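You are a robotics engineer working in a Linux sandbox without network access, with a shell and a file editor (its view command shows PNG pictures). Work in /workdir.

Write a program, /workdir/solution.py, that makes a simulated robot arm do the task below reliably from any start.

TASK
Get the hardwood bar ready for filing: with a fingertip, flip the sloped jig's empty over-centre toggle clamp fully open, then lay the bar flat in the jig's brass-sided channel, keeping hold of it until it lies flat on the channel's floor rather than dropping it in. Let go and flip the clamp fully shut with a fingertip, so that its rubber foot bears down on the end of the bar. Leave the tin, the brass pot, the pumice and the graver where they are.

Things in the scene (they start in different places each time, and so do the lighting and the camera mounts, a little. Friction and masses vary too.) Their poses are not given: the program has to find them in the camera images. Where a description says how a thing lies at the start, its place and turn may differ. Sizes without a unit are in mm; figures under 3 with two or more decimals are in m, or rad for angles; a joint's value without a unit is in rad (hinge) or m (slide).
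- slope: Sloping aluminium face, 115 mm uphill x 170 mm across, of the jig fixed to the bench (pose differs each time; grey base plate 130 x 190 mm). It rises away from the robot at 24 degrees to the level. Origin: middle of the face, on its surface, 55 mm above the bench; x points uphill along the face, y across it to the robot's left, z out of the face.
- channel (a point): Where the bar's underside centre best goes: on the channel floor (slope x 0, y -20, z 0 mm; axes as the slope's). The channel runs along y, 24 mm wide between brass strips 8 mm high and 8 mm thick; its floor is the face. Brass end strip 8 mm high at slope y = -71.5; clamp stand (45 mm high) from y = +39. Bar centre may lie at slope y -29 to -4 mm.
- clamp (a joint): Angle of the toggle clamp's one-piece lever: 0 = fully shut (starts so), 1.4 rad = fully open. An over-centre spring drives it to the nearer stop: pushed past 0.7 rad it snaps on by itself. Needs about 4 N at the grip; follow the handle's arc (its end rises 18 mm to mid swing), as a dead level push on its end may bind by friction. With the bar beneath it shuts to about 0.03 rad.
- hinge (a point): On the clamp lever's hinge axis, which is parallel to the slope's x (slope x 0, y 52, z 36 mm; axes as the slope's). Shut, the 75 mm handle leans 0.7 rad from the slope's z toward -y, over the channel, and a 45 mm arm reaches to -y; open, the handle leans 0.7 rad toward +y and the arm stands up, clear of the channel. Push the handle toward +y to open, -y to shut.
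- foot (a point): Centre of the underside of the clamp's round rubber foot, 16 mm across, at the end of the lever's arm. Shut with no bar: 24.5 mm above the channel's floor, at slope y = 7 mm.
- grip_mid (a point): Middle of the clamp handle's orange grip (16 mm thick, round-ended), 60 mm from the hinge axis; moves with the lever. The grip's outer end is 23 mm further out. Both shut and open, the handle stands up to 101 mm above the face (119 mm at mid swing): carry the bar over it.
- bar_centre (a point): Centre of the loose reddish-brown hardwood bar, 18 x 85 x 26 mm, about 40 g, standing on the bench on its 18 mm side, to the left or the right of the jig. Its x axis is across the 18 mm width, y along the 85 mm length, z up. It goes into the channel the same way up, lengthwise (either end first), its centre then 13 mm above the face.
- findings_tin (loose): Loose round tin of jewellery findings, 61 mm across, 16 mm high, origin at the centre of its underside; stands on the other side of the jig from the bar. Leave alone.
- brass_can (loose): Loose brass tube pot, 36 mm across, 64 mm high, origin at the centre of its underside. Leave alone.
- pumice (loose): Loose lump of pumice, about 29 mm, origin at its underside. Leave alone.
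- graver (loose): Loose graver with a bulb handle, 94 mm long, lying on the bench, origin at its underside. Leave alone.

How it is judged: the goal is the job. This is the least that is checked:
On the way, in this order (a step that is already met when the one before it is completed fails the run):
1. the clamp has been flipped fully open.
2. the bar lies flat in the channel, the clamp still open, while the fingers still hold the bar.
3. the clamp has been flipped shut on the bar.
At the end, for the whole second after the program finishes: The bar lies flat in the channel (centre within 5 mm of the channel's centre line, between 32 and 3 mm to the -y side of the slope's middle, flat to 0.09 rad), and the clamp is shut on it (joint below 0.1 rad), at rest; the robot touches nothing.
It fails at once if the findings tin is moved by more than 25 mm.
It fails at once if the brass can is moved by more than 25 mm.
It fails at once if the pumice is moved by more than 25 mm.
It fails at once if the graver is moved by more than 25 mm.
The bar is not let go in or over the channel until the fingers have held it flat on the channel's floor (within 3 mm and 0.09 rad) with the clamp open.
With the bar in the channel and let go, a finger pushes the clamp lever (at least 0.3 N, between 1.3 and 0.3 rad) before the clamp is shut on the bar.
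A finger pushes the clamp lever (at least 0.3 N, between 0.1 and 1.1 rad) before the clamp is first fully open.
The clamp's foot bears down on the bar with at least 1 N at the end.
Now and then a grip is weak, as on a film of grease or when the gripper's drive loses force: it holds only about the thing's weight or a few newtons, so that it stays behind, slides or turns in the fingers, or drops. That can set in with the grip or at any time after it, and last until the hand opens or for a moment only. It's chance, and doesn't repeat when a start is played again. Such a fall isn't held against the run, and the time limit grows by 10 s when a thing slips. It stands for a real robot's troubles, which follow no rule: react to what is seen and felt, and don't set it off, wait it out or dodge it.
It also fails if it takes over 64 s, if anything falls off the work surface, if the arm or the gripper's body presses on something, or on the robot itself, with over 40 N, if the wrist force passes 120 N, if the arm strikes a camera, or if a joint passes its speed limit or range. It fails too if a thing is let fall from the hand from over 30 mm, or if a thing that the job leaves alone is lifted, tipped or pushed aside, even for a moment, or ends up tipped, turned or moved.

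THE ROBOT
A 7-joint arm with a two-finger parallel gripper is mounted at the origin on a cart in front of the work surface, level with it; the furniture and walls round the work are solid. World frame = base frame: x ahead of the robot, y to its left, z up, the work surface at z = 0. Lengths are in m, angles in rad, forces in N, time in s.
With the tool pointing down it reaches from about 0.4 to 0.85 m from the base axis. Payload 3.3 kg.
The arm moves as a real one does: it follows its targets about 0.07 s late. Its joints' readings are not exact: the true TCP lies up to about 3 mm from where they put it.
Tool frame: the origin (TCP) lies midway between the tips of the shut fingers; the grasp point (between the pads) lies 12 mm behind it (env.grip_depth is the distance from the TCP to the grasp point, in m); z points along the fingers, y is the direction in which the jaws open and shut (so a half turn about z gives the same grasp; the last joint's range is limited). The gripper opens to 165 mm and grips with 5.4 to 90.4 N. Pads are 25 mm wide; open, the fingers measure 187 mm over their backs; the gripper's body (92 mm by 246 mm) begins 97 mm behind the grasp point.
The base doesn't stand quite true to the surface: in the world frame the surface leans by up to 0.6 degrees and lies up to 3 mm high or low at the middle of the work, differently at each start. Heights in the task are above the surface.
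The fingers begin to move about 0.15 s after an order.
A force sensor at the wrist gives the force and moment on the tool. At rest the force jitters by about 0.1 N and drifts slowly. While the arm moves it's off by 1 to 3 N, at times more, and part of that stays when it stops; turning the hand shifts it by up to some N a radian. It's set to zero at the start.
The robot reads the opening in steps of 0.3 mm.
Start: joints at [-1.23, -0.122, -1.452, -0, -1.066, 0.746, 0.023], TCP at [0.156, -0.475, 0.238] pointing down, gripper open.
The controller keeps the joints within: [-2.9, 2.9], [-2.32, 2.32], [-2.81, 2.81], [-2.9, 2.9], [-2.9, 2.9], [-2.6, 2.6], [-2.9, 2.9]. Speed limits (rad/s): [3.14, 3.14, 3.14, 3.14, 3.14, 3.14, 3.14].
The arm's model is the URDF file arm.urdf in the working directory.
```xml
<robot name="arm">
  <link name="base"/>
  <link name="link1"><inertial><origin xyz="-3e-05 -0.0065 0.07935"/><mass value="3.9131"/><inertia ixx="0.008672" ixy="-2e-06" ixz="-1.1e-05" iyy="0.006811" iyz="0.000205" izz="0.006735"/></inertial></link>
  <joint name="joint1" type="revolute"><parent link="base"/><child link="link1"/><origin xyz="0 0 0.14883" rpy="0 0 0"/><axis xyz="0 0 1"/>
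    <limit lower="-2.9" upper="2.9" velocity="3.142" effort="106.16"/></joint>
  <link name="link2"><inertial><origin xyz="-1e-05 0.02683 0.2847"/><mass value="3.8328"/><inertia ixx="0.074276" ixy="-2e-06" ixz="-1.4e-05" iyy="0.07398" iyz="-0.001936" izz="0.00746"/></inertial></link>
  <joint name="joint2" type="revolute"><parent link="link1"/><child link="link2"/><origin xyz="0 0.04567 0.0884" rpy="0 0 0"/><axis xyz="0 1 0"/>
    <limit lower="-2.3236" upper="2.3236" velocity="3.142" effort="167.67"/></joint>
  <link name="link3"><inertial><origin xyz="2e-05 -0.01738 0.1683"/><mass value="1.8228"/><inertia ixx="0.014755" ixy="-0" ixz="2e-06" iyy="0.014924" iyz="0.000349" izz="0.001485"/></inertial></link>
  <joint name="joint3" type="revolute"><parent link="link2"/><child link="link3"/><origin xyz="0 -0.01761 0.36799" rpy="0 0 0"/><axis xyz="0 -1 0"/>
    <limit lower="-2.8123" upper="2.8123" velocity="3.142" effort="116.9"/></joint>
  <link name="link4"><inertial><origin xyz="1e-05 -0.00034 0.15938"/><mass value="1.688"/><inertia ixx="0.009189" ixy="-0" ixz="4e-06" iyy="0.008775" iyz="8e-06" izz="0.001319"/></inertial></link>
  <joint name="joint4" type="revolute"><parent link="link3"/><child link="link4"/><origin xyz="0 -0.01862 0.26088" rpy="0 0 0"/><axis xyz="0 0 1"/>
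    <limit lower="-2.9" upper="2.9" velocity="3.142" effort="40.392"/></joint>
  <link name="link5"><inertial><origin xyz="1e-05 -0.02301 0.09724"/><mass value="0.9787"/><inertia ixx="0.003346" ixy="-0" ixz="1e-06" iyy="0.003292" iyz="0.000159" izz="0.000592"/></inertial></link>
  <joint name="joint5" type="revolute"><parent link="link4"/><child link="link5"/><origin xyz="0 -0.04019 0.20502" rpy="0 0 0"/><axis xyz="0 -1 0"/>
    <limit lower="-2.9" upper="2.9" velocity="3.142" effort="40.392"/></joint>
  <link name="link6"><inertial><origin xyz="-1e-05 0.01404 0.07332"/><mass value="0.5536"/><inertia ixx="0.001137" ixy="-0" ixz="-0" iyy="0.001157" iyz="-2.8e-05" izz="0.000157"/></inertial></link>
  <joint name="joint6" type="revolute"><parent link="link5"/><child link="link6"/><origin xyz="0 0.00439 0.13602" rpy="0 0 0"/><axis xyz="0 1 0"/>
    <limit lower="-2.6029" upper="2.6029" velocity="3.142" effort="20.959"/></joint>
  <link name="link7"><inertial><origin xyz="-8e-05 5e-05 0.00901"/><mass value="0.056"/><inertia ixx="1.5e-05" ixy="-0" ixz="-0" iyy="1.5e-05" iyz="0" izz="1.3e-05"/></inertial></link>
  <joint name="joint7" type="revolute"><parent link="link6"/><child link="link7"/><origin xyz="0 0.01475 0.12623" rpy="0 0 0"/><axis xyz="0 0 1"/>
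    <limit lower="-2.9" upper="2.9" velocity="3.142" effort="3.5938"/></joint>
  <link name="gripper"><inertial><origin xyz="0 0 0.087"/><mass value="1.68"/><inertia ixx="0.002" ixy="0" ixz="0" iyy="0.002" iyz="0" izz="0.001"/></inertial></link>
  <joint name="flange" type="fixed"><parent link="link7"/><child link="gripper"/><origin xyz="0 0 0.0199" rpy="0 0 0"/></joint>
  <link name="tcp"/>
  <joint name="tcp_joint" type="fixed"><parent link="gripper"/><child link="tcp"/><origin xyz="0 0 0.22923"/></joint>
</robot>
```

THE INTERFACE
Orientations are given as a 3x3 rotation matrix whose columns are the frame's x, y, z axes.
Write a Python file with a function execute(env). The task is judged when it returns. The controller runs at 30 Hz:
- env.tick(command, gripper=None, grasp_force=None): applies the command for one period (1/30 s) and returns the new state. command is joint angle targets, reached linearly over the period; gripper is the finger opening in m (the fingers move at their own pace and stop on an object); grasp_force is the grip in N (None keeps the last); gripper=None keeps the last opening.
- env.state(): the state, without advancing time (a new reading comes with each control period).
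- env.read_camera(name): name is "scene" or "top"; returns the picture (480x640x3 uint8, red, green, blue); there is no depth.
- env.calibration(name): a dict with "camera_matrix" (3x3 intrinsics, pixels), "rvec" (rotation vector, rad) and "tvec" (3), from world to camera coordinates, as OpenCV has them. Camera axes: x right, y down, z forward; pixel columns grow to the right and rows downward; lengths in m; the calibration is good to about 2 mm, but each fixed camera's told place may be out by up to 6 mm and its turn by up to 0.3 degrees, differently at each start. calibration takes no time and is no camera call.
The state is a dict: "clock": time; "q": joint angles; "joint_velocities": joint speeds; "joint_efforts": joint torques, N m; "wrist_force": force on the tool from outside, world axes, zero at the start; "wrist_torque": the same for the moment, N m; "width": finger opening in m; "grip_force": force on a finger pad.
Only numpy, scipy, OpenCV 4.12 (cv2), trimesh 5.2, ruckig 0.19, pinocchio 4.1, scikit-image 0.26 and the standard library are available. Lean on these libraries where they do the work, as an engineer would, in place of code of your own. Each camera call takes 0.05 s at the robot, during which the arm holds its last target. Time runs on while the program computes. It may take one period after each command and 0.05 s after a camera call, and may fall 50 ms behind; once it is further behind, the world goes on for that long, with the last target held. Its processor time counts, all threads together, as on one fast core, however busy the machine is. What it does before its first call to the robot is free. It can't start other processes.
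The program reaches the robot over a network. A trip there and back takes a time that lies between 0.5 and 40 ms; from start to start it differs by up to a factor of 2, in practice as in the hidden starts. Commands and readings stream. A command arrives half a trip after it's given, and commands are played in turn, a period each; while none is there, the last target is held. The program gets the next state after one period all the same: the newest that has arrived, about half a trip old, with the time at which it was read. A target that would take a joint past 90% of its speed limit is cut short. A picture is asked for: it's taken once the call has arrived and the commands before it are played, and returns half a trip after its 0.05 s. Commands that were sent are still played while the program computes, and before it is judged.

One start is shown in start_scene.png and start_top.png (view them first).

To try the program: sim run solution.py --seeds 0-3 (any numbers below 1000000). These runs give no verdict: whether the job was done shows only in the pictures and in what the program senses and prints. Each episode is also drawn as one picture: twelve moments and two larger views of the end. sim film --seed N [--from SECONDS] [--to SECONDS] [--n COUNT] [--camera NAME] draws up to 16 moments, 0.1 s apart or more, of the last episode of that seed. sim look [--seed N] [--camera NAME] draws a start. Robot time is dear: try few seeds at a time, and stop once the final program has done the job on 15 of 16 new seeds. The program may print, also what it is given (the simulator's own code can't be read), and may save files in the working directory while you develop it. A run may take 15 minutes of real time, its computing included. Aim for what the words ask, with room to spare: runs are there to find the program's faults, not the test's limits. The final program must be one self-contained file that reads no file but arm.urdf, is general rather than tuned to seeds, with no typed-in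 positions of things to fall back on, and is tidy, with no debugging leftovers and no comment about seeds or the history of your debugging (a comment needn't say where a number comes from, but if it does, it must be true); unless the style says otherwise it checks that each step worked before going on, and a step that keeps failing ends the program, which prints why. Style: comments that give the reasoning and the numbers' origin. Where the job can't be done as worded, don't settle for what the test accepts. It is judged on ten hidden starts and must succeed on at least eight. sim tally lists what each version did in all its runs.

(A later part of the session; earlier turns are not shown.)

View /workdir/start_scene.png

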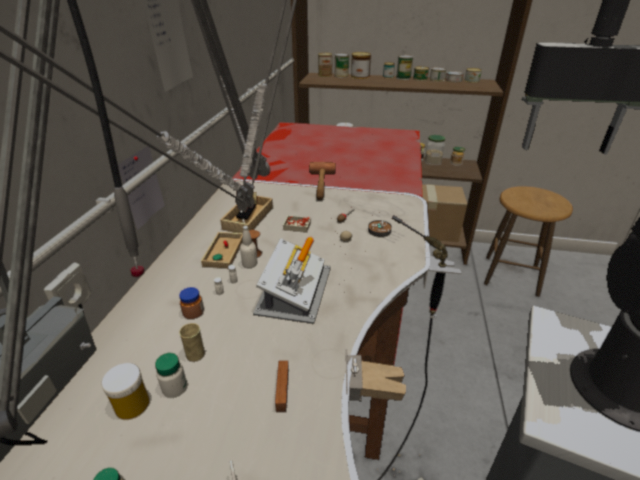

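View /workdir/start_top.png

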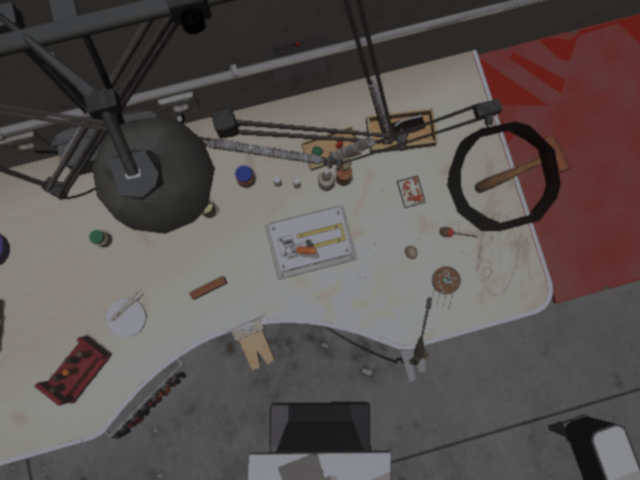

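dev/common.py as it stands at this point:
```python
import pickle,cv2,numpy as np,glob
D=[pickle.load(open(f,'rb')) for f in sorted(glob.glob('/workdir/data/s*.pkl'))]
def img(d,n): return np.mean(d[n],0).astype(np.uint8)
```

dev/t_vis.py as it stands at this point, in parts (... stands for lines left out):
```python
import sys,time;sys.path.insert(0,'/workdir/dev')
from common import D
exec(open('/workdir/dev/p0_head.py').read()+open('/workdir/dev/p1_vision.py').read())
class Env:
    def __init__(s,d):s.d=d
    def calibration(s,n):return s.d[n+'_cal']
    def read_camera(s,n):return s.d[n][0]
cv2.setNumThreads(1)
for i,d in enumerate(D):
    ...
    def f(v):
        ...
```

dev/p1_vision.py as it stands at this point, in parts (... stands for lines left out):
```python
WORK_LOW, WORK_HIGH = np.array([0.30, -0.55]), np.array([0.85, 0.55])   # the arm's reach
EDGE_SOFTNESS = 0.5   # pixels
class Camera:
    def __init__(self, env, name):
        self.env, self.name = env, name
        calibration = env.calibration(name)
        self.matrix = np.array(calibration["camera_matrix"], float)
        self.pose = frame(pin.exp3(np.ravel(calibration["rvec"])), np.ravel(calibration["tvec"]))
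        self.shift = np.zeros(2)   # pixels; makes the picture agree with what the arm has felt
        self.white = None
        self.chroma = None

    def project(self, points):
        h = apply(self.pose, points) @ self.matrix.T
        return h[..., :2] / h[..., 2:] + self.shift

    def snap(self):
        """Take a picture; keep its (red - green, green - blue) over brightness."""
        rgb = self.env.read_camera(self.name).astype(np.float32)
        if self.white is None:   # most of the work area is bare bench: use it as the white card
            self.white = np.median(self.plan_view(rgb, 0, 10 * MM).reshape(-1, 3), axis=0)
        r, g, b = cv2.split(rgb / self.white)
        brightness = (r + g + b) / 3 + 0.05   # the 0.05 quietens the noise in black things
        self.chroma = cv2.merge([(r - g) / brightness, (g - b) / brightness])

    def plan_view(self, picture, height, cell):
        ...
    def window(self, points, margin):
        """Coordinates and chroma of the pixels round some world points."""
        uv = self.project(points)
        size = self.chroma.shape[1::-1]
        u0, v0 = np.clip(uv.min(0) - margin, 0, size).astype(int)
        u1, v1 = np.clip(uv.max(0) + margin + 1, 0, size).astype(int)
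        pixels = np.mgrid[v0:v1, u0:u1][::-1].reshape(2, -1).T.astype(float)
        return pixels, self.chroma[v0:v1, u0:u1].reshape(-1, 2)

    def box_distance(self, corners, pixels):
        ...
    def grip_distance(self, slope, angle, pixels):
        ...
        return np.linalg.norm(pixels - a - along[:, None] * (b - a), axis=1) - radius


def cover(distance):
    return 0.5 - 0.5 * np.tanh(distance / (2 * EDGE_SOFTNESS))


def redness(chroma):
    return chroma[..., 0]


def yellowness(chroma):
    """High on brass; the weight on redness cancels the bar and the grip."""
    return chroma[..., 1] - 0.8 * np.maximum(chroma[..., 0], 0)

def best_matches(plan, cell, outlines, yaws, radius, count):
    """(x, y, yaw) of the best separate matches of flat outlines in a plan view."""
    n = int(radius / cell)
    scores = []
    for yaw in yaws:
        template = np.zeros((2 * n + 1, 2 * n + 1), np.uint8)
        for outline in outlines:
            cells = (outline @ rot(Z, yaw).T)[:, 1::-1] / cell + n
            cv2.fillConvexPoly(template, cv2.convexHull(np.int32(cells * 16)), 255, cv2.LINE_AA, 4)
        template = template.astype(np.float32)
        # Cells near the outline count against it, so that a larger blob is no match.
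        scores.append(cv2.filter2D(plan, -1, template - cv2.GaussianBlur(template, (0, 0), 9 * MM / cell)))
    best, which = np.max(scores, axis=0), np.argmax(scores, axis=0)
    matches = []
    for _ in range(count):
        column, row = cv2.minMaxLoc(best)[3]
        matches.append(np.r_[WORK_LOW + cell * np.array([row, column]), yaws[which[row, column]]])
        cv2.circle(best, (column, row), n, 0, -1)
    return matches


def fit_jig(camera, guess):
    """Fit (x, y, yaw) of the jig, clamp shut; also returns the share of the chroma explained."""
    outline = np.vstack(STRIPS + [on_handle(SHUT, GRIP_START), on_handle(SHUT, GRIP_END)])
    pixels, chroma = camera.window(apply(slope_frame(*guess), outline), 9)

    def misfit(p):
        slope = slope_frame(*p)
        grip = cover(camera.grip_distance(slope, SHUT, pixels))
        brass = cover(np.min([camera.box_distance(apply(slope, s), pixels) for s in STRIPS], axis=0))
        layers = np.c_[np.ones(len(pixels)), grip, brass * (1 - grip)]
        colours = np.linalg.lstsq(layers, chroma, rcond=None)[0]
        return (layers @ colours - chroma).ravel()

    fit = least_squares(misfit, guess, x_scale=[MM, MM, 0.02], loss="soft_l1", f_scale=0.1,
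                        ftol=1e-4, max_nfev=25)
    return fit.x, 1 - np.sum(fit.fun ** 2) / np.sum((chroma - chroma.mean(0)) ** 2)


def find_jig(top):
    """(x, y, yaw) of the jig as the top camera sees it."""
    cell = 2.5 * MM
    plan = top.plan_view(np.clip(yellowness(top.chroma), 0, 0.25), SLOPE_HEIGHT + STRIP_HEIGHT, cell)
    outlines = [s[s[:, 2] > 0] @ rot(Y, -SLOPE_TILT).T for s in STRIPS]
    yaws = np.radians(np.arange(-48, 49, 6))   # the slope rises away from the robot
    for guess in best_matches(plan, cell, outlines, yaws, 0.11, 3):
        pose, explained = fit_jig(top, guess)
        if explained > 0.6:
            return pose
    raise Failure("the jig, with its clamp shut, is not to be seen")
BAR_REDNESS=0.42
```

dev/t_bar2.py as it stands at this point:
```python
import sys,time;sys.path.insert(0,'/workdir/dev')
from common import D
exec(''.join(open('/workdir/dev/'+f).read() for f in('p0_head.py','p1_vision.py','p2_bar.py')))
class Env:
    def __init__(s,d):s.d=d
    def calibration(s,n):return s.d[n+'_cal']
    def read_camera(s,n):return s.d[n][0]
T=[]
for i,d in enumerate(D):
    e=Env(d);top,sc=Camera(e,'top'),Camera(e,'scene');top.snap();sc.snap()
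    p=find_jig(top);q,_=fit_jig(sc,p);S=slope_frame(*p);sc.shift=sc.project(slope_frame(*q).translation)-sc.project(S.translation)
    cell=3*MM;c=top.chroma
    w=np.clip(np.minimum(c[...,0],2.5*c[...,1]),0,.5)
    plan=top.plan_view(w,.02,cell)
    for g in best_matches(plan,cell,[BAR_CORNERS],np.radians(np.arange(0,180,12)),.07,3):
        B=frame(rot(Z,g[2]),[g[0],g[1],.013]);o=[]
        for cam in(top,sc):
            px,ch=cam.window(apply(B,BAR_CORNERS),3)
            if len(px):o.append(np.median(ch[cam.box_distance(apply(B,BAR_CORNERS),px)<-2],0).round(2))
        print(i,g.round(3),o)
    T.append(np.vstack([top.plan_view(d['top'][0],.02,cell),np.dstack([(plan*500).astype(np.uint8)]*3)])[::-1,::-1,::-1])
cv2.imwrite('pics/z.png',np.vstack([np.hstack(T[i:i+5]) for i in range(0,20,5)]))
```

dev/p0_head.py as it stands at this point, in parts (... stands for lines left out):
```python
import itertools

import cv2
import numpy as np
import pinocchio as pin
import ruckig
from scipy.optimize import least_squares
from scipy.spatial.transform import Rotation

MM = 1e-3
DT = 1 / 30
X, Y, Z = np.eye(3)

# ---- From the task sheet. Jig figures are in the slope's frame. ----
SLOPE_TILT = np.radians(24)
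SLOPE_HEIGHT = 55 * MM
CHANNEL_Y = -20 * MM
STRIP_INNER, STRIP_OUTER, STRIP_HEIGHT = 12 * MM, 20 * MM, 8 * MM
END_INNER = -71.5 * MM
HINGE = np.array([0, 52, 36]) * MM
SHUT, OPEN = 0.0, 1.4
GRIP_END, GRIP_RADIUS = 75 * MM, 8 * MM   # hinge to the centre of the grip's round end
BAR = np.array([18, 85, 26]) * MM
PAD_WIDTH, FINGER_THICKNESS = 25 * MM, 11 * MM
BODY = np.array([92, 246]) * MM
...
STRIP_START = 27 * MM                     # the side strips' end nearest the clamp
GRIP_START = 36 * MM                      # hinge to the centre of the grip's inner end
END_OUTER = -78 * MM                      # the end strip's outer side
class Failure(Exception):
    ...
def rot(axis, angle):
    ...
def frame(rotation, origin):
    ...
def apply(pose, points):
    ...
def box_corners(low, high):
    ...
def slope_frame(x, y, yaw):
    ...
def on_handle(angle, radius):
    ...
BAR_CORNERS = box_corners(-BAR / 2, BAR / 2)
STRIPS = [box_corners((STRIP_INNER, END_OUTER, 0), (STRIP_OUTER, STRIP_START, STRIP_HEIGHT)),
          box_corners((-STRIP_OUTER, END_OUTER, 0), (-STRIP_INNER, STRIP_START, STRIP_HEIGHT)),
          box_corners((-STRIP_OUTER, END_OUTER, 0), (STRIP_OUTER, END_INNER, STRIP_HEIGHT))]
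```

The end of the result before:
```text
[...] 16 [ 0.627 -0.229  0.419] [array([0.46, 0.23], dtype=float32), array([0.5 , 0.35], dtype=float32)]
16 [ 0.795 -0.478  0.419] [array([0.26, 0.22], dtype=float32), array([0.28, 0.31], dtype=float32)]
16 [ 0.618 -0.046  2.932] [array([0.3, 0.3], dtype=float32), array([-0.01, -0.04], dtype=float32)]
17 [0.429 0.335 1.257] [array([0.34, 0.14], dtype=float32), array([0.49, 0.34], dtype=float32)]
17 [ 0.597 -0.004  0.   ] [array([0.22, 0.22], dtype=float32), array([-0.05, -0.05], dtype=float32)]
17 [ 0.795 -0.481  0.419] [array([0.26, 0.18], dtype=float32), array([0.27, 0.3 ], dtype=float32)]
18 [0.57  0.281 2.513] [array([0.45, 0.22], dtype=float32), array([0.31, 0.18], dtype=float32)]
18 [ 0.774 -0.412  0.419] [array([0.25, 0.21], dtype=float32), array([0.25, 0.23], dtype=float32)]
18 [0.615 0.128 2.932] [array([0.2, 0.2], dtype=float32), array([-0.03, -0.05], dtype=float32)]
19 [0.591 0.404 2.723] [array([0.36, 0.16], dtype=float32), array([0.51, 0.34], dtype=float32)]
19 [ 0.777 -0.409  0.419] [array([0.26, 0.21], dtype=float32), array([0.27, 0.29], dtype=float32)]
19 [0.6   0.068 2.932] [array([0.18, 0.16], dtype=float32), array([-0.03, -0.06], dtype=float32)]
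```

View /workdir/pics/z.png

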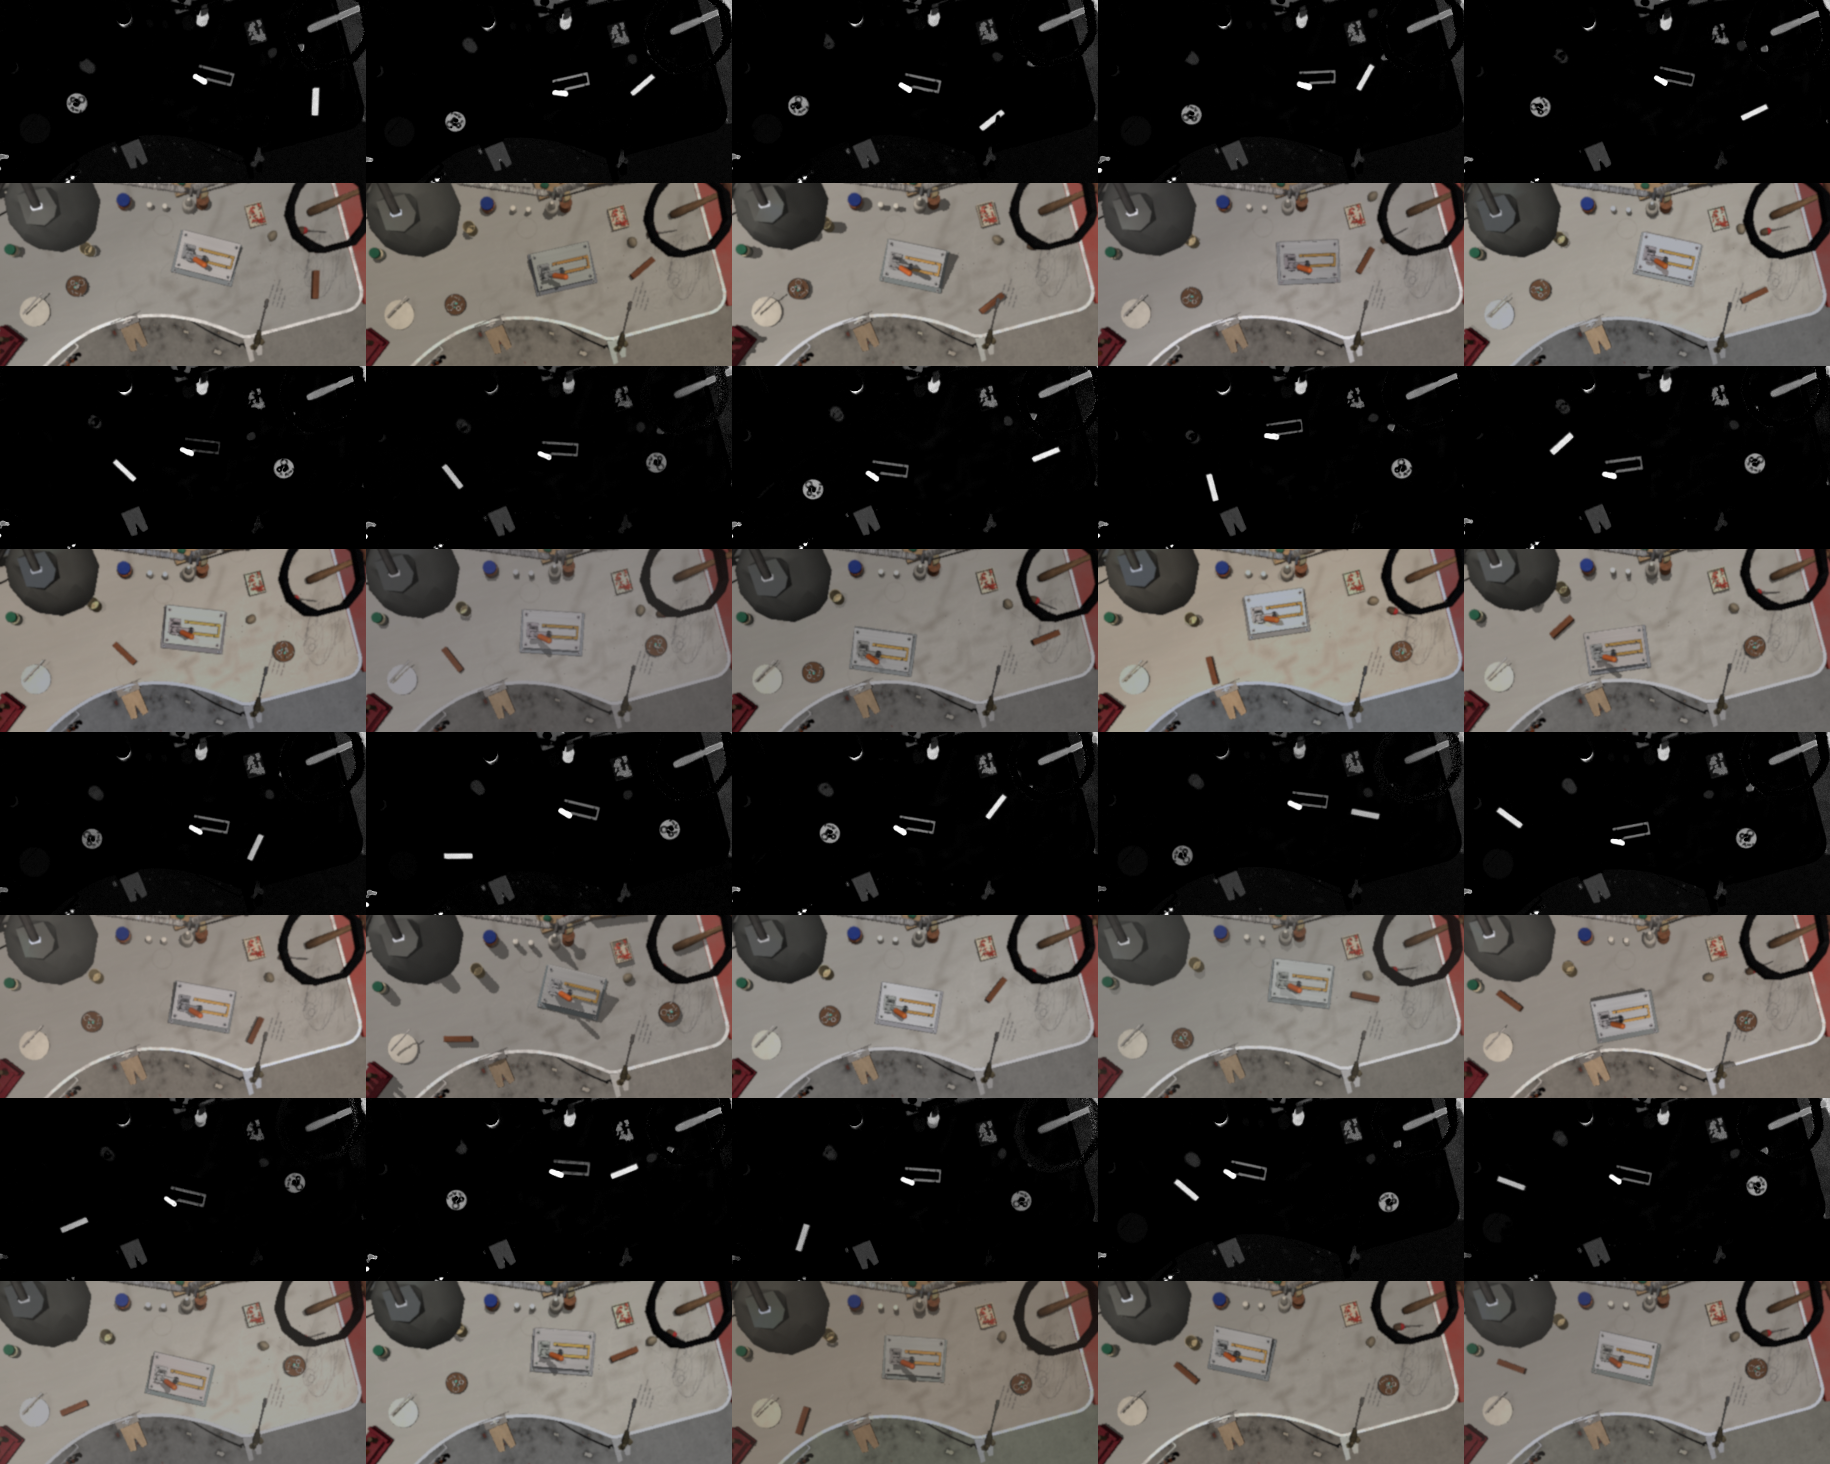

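```bash
cd /workdir; python - <<'E'
s=open('dev/p1_vision.py').read()
s=s.replace("BAR_REDNESS=0.42\n","")
s=s.replace("""        self.chroma = None

""","""        self.chroma = self.dimness = None

""")
s=s.replace('''        """Take a picture; keep its (red - green, green - blue) over brightness."""''','''        """Take a picture and keep two things of it: chroma, which is (red - green, green - blue)
        over brightness, and dimness, how much darker a narrow thing is than its surroundings."""''')
s=s.replace("""(g - b) / brightness])
""","""(g - b) / brightness])
        self.dimness = 1 - r / (cv2.morphologyEx(r, cv2.MORPH_CLOSE, np.ones((13, 13))) + 1e-6)
""")
s=s.replace('''        """Coordinates and chroma of the pixels round some world points."""''','''        """Coordinates, chroma and dimness of the pixels round some world points."""''')
s=s.replace("self.chroma[v0:v1, u0:u1].reshape(-1, 2)","self.chroma[v0:v1, u0:u1].reshape(-1, 2), self.dimness[v0:v1, u0:u1].ravel()")
s=s.replace("pixels, chroma = camera.window(apply(slope_frame","pixels, chroma, _ = camera.window(apply(slope_frame")
s=s.replace('''def redness(chroma):
    return chroma[..., 0]
''','''def woodiness(chroma):
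    """High on reddish brown and orange (0.3 to 0.5 on the bar), low on grey, pure red and brass."""
    red, yellow = chroma[..., 0], chroma[..., 1]
    return np.maximum(np.minimum.reduce([red, 3 * yellow, 3 * (red - 0.4 * yellow) - yellow]), 0)
''')
s=s.replace('''    def project(self, points):''','''    def register(self, point, seen_at):
        """Shift the picture so that a world point appears where `seen_at` used to."""
        self.shift += self.project(seen_at) - self.project(point)

    def project(self, points):''')
open('dev/p1_vision.py','w').write(s)
E
cat > dev/p2_bar.py <<'E'


def fit_bar(camera, pose_of, guess, scale, slope, clamp, hidden_by=()):
    """Fit the parameters of pose_of to a picture; returns the bar's pose and the share of the
    wood colour round it that it explains (0 if too little of it shows).

    Pixels where the bar could be hidden have no say: the orange grip, the boxes in hidden_by,
    and dim colourless things such as fingers.
    """
    pixels, chroma, dimness = camera.window(apply(pose_of(guess), BAR_CORNERS), 8)
    wood = woodiness(chroma)
    keep = (camera.grip_distance(slope, clamp, pixels) > 2) & ((dimness < 0.35) | (wood > 0.25))
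    for corners in hidden_by:
        keep &= camera.box_distance(corners, pixels) > 1
    pixels, wood = pixels[keep], wood[keep]
    if np.sum(wood > 0.2) < 40:
        return pose_of(guess), 0.0
    wood = np.minimum(wood / np.percentile(wood[wood > 0.2], 60), 1)   # haze differs by start

    def misfit(p):
        return cover(camera.box_distance(apply(pose_of(p), BAR_CORNERS), pixels)) - wood

    fit = least_squares(misfit, guess, x_scale=scale, ftol=1e-3, max_nfev=20)
    return pose_of(fit.x), 1 - np.sum(fit.fun ** 2) / np.sum(wood ** 2)


def standing_things(top, scene, slope, bar):
    """Points in the things that stand on the bench or reach over it, other than jig and bar.

    A point counts if both cameras see something there that is not bare bench. Shadows are dim
    too, so low down only colour counts.
    """
    cell = 4 * MM
    base = box_corners((-80 * MM, -105 * MM, -20 * MM), (65 * MM, 105 * MM, 5 * MM))
    masks = []
    for camera in (top, scene):
        coloured = np.linalg.norm(camera.chroma, axis=2) > 0.17
        dim = camera.dimness > 0.25
        pixels, chroma, _ = camera.window(apply(bar, BAR_CORNERS), 4)
        near_bar = camera.box_distance(apply(bar, BAR_CORNERS), pixels) < 2.5
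        u, v = pixels[near_bar].astype(int).T
        coloured[v, u] = False
        dim[v, u] &= (woodiness(chroma[near_bar]) < 0.12)
        mask = np.uint8(coloured) * 2 + np.uint8(dim)
        if camera is top:
            cv2.fillConvexPoly(mask, cv2.convexHull(np.int32(camera.project(apply(slope, base)))), 0)
        masks.append([np.float32(mask > 1), np.float32(mask > 0)])
    points = []
    for height in np.arange(15, 130, 6) * MM:
        kind = int(height > 40 * MM)
        both = (top.plan_view(masks[0][kind], height, cell) > 0.3) & (scene.plan_view(masks[1][kind], height, cell) > 0.3)
        xy = WORK_LOW + cell * np.argwhere(both)
        points.append(np.c_[xy, np.full(len(xy), height)])
    return np.vstack(points)
E
cat > dev/t_bar3.py <<'E'
import sys,time;sys.path.insert(0,'/workdir/dev')
from common import D
exec(''.join(open('/workdir/dev/'+f).read() for f in('p0_head.py','p1_vision.py','p2_bar.py')))
class Env:
    def __init__(s,d):s.d=d
    def calibration(s,n):return s.d[n+'_cal']
    def read_camera(s,n):return s.d[n][0]
T=[]
for i,d in enumerate(D):
    e=Env(d);top,sc=Camera(e,'top'),Camera(e,'scene');top.snap();sc.snap()
    p=find_jig(top);q,_=fit_jig(sc,p);S=slope_frame(*(p+q)/2)
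    top.register(S.translation,slope_frame(*p).translation);sc.register(S.translation,slope_frame(*q).translation)
    cell=3*MM
    plan=top.plan_view(np.minimum(woodiness(top.chroma),.5),.02,cell);o=[]
    plate=apply(S,box_corners((-.0575,-.085,-.01),(.0575,.085,0)))
    G=best_matches(plan,cell,[BAR_CORNERS],np.radians(np.arange(0,180,12)),.07,3)
    for g in G:
        up=lambda v:frame(rot(Z,v[2]),[v[0],v[1],.013]);dn=lambda v:frame(rot(Z,v[2])@rot(Y,np.pi/2),[v[0],v[1],.009])
        o.append([fit_bar(c,f,g,[MM,MM,.02],S,SHUT,[plate]) for c in (top,sc) for f in (up,dn)])
    B=o[0][0][0];B2=o[0][2][0]
    print(i,[[round(float(x[1]),2) for x in k] for k in o],((B2.translation-B.translation)*1e3).round(1),np.degrees(pin.log3(B2.rotation@B.rotation.T))[2].round(1))
    t=time.process_time();P=standing_things(top,sc,S,B);t=time.process_time()-t
    im=cv2.resize(top.plan_view(d['top'][0],.013,cell),None,fx=3,fy=3)
    for p_ in P:
        r,c=((p_[:2]-WORK_LOW)/cell*3+1).astype(int);col=cv2.applyColorMap(np.uint8([[p_[2]/.13*255]]),cv2.COLORMAP_JET)[0,0,::-1]
        cv2.circle(im,(int(c),int(r)),1,col.tolist(),-1)
    r,c=((B.translation[:2]-WORK_LOW)/cell*3).astype(int);im=cv2.copyMakeBorder(im,170,170,170,170,0)
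    T.append(im[r:r+340,c:c+340][::-1,::-1,::-1])
print(len(P),t)
cv2.imwrite('pics/z.png',np.vstack([np.hstack(T[i:i+5]) for i in range(0,20,5)]))
E
python dev/t_bar3.py
```

View /workdir/pics/z.png

```text
0 [[0.92, 0.68, 0.91, 0.96], [0.84, 0.63, 0.47, 0.5], [0.0, 0.0, 0.0, 0.0]] [0.6 6.3 0. ] -3.5
1 [[0.92, 0.49, 0.88, 0.8], [0.81, 0.58, 0.44, 0.36], [0.0, 0.0, 0.0, 0.0]] [0.2 1.8 0. ] -3.4
2 [[0.98, 0.84, 0.88, 0.81], [0.82, 0.7, 0.38, 0.41], [0.66, 0.72, 0.35, 0.32]] [2.5 3.5 0. ] -1.3
3 [[0.92, 0.55, 0.92, 0.91], [0.79, 0.55, 0.42, 0.38], [0.0, 0.0, 0.0, 0.0]] [ 6.1 -0.7  0. ] 1.1
4 [[0.92, 0.51, 0.87, 0.75], [0.79, 0.58, 0.16, 0.29], [0.89, 0.76, 0.68, 0.74]] [ 1.8 -3.9  0. ] -1.7
5 [[0.92, 0.48, 0.93, 0.9], [0.8, 0.52, 0.02, 0.2], [0.0, 0.0, 0.0, 0.0]] [ 0.1 -0.1  0. ] 0.5
6 [[0.93, 0.57, 0.94, 0.88], [0.93, 0.78, 0.2, 0.39], [0.0, 0.0, 0.0, 0.0]] [1.  2.3 0. ] -0.2
7 [[0.95, 0.57, 0.75, 0.59], [0.73, 0.56, 0.5, 0.38], [0.8, 0.69, 0.48, 0.45]] [-2.6  5.6  0. ] -2.4
8 [[0.96, 0.72, 0.87, 0.82], [0.76, 0.63, 0.51, 0.56], [0.78, 0.49, 0.36, 0.31]] [-1.  2.  0.] -0.2
9 [[0.97, 0.83, 0.94, 0.59], [0.76, 0.84, 0.4, 0.39], [0.8, 0.66, 0.07, 0.26]] [-0.4  1.9  0. ] -0.5
10 [[0.97, 0.77, 0.9, 0.9], [0.89, 0.51, 0.53, 0.49], [0.68, 0.74, 0.29, 0.27]] [-0.8  0.7  0. ] -2.5
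11 [[0.93, 0.54, 0.93, 0.75], [0.8, 0.69, 0.38, 0.43], [0.0, 0.0, 0.0, 0.0]] [0.5 0.  0. ] 1.7
12 [[0.95, 0.59, 0.86, 0.78], [0.75, 0.58, 0.42, 0.43], [0.75, 0.79, 0.4, 0.4]] [ 3.1 -4.3  0. ] -2.4
13 [[0.93, 0.58, 0.9, 0.86], [0.0, 0.0, 0.0, 0.0], [0.74, 0.64, 0.4, 0.34]] [0.2 0.9 0. ] 3.5
14 [[0.96, 0.68, 0.85, 0.75], [0.82, 0.66, 0.55, 0.6], [0.0, 0.0, 0.0, 0.0]] [ 1.1 -0.2  0. ] -0.4
15 [[0.78, 0.86, 0.7, 0.64], [0.91, 0.55, 0.91, 0.57], [0.91, 0.62, 0.09, 0.28]] [  3.5 -11.6   0. ] -1.9
16 [[0.96, 0.66, 0.95, 0.56], [0.84, 0.64, 0.09, 0.06], [0.0, 0.0, 0.0, 0.0]] [ 2.7 -4.9  0. ] -0.0
17 [[0.96, 0.73, 0.93, 0.75], [0.68, 0.59, 0.51, 0.39], [0.96, 0.82, 0.24, 0.33]] [ 0.8 -1.6  0. ] -0.9
18 [[0.97, 0.71, 0.86, 0.8], [0.84, 0.57, 0.47, 0.47], [0.0, 0.0, 0.0, 0.0]] [ 0.8 -1.   0. ] -1.0
19 [[0.94, 0.53, 0.91, 0.82], [0.78, 0.63, 0.35, 0.36], [0.0, 0.0, 0.0, 0.0]] [-0.  -1.3  0. ] 0.5
57065 0.04537579199995889
Traceback (most recent call last):
  File "/workdir/dev/t_bar3.py", line 30, in <module>
    cv2.imwrite('pics/z.png',np.vstack([np.hstack(T[i:i+5]) for i in range(0,20,5)]))
                             ~~~~~~~~~^^^^^^^^^^^^^^^^^^^^^^^^^^^^^^^^^^^^^^^^^^^^^^
ValueError: all the input array dimensions except for the concatenation axis must match exactly, but along dimension 1, the array at index 0 has size 1700 and the array at index 3 has size 1360
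```

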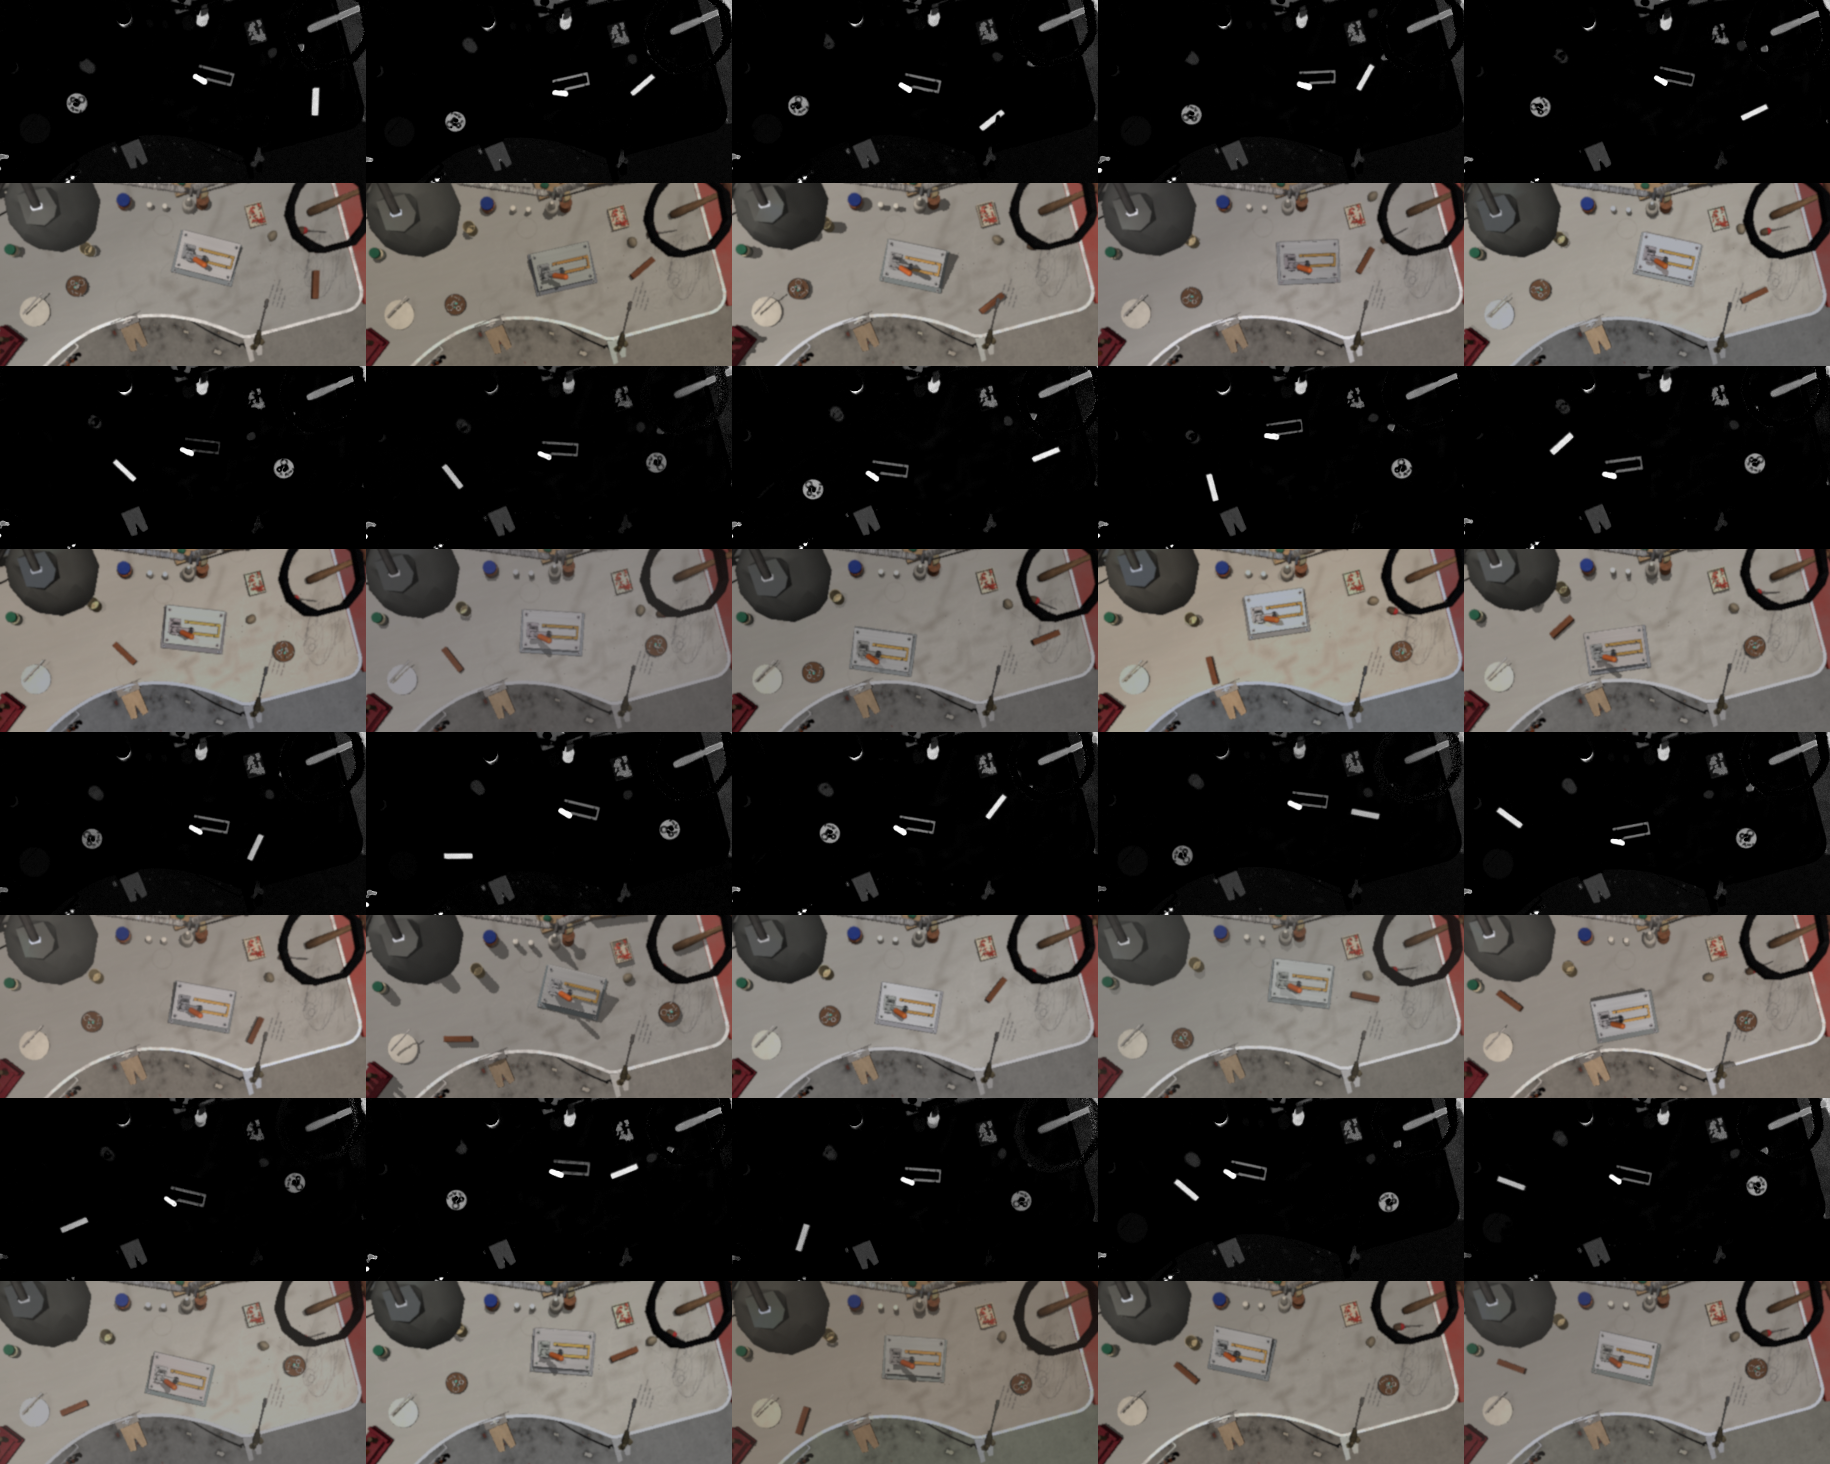

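```bash
cd /workdir; python - <<'E'
s=open('dev/p1_vision.py').read()
s=s.replace("""        scores.append(cv2.filter2D(plan, -1, template - cv2.GaussianBlur(template, (0, 0), 9 * MM / cell)))
""","""        template -= cv2.GaussianBlur(template, (0, 0), 9 * MM / cell)
        scores.append(cv2.filter2D(plan, -1, template, borderType=cv2.BORDER_CONSTANT))
""")
open('dev/p1_vision.py','w').write(s)
E
python dev/t_bar3.py | cut -c1-150 | sed -n '14,17p;21p'
```

View /workdir/pics/z.png

```text
13 [[0.93, 0.58, 0.9, 0.86], [0.0, 0.0, 0.0, 0.0], [0.74, 0.64, 0.4, 0.34]] [0.2 0.9 0. ] 3.5
14 [[0.96, 0.68, 0.85, 0.75], [0.82, 0.66, 0.55, 0.6], [0.0, 0.0, 0.0, 0.0]] [ 1.1 -0.2  0. ] -0.4
15 [[0.91, 0.55, 0.91, 0.57], [0.91, 0.62, 0.09, 0.28], [0.0, 0.0, 0.0, 0.0]] [ 3.  -5.4  0. ] 1.3
16 [[0.96, 0.66, 0.95, 0.56], [0.84, 0.64, 0.09, 0.06], [0.0, 0.0, 0.0, 0.0]] [ 2.7 -4.9  0. ] -0.0
57065 0.06215450599984251
```

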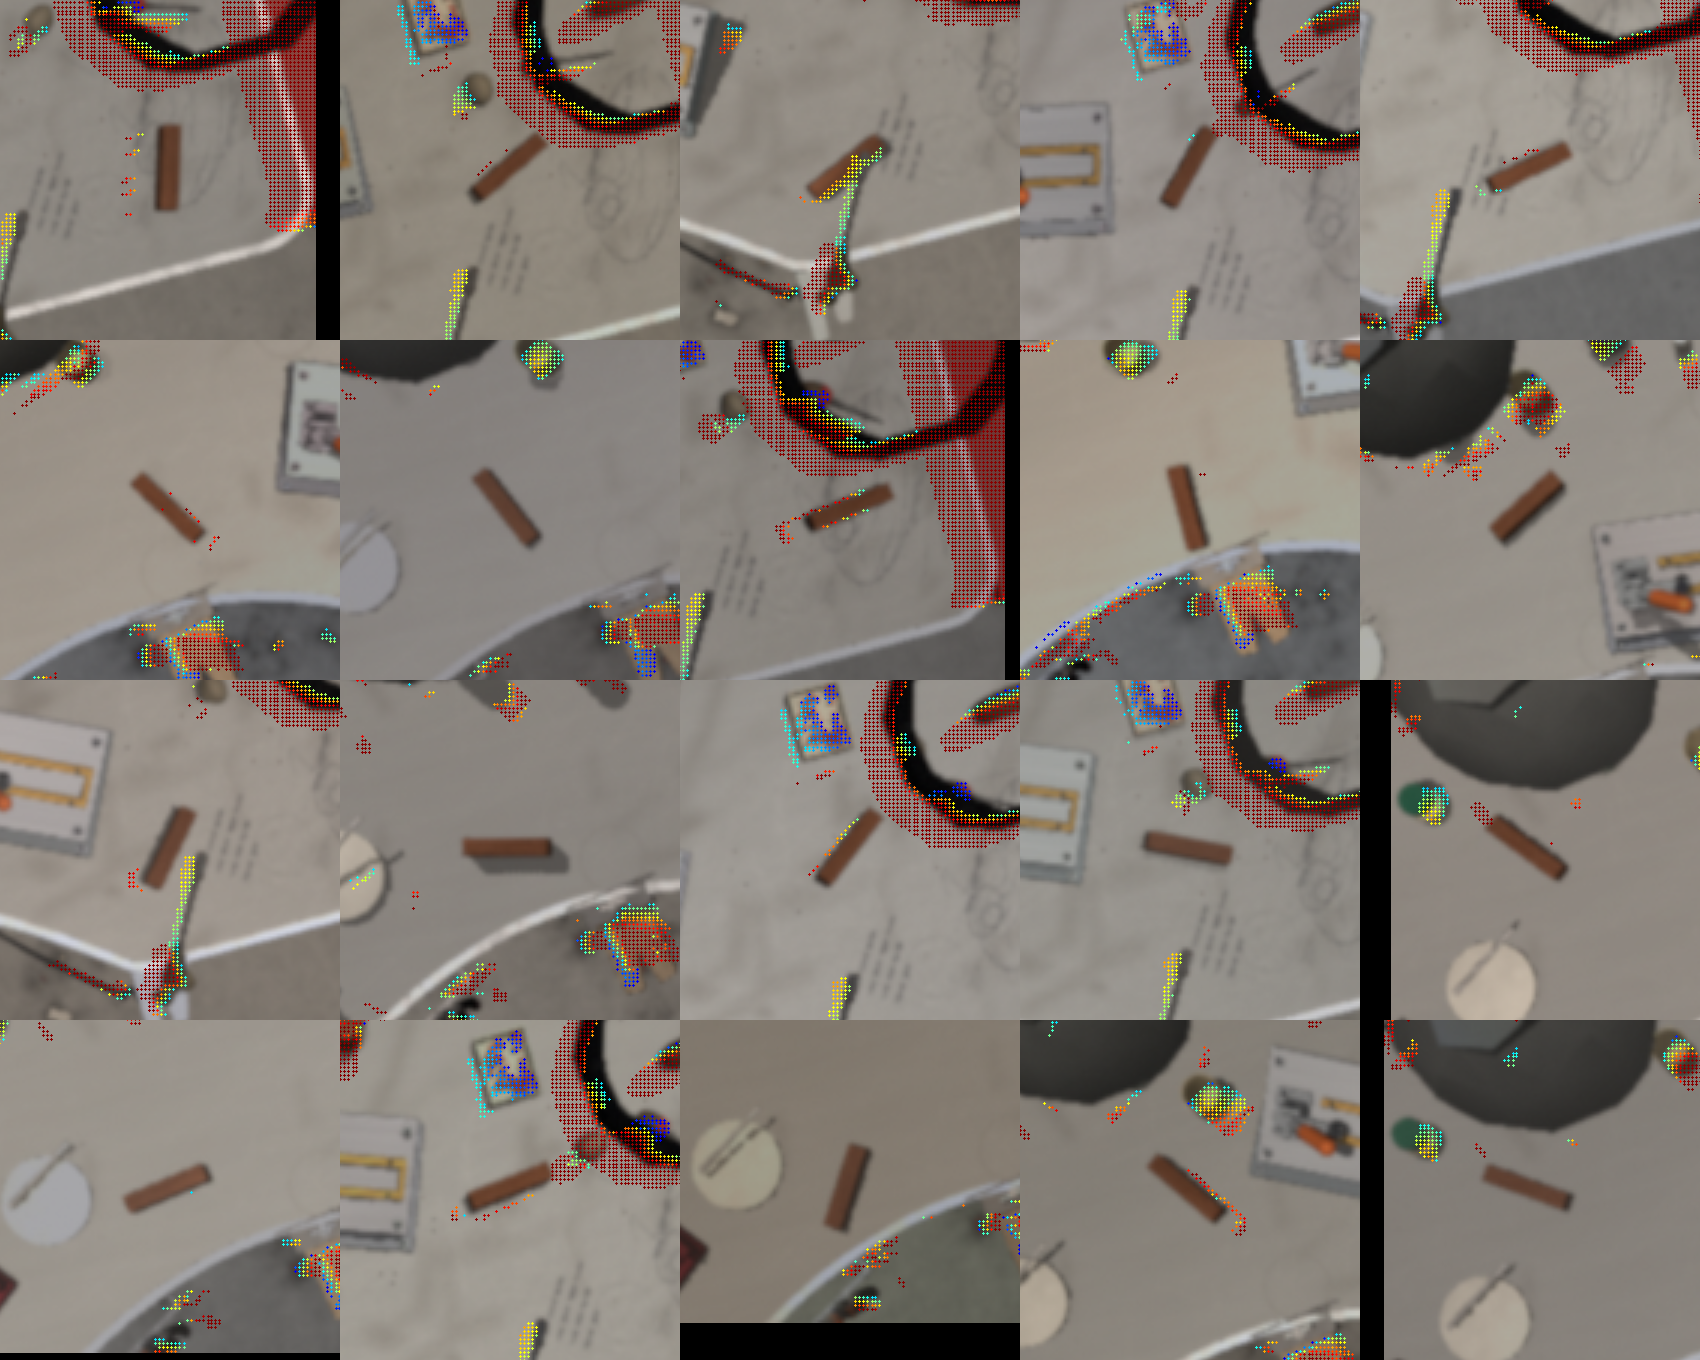

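```bash
cd /workdir; python - <<'E'
s=open('dev/p2_bar.py').read()
s=s[:s.index('def standing_things')]+'''def standing_things(top, scene, slope, bar):
    """Points in whatever else stands on the bench or reaches over it, up to the hand's body.

    A point counts if both cameras see the same sort of thing there: something coloured (pots,
    pumice, tin) or something narrow, dim and grey (the neck of the soldering torch). Shadows are
    dim and grey too, so that sort counts only well above the bench.
    """
    cell, heights = 4 * MM, np.arange(12, 100, 6) * MM
    corners = apply(bar, BAR_CORNERS)
    jig = apply(slope, box_corners((-85 * MM, -105 * MM, -20 * MM), (65 * MM, 105 * MM, 5 * MM)))
    coloured, dim = [], []
    for camera in (top, scene):
        saturation = np.linalg.norm(camera.chroma, axis=2)
        pixels = camera.window(corners, 6)[0]
        distance = np.full(saturation.shape, np.inf)
        distance[tuple(pixels.astype(int).T[::-1])] = camera.box_distance(corners, pixels)
        searched = np.ones(saturation.shape, np.uint8)
        if camera is top:
            cv2.fillConvexPoly(searched, cv2.convexHull(np.int32(camera.project(jig))), 0)
            searched &= (distance < -1) | (distance > 3)   # the bar's own shadow hugs its outline
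        coloured.append(np.float32(searched & (saturation > 0.17) & (distance > 3) & (camera.dimness < 0.7)))
        dim.append(np.float32(searched & (saturation < 0.2) & (camera.dimness > 0.25)))

    def in_both(masks, height):
        return np.minimum(top.plan_view(masks[0], height, cell), scene.plan_view(masks[1], height, cell)) > 0.3

    solid = np.dstack([in_both(coloured, h) | (in_both(dim, h) & (h > 40 * MM)) for h in heights])
    cells = np.argwhere(remove_small_objects(solid, max_size=25, connectivity=3))
    return np.c_[WORK_LOW + cell * cells[:, :2], heights[cells[:, 2]]]
'''
open('dev/p2_bar.py','w').write(s)
E
sed -i 's/^from scipy.spatial.transform import Rotation/from skimage.morphology import remove_small_objects/' dev/p0_head.py
python dev/t_bar3.py | tail -1
```

View /workdir/pics/z.png

```text
28265 0.04366202300002442
```

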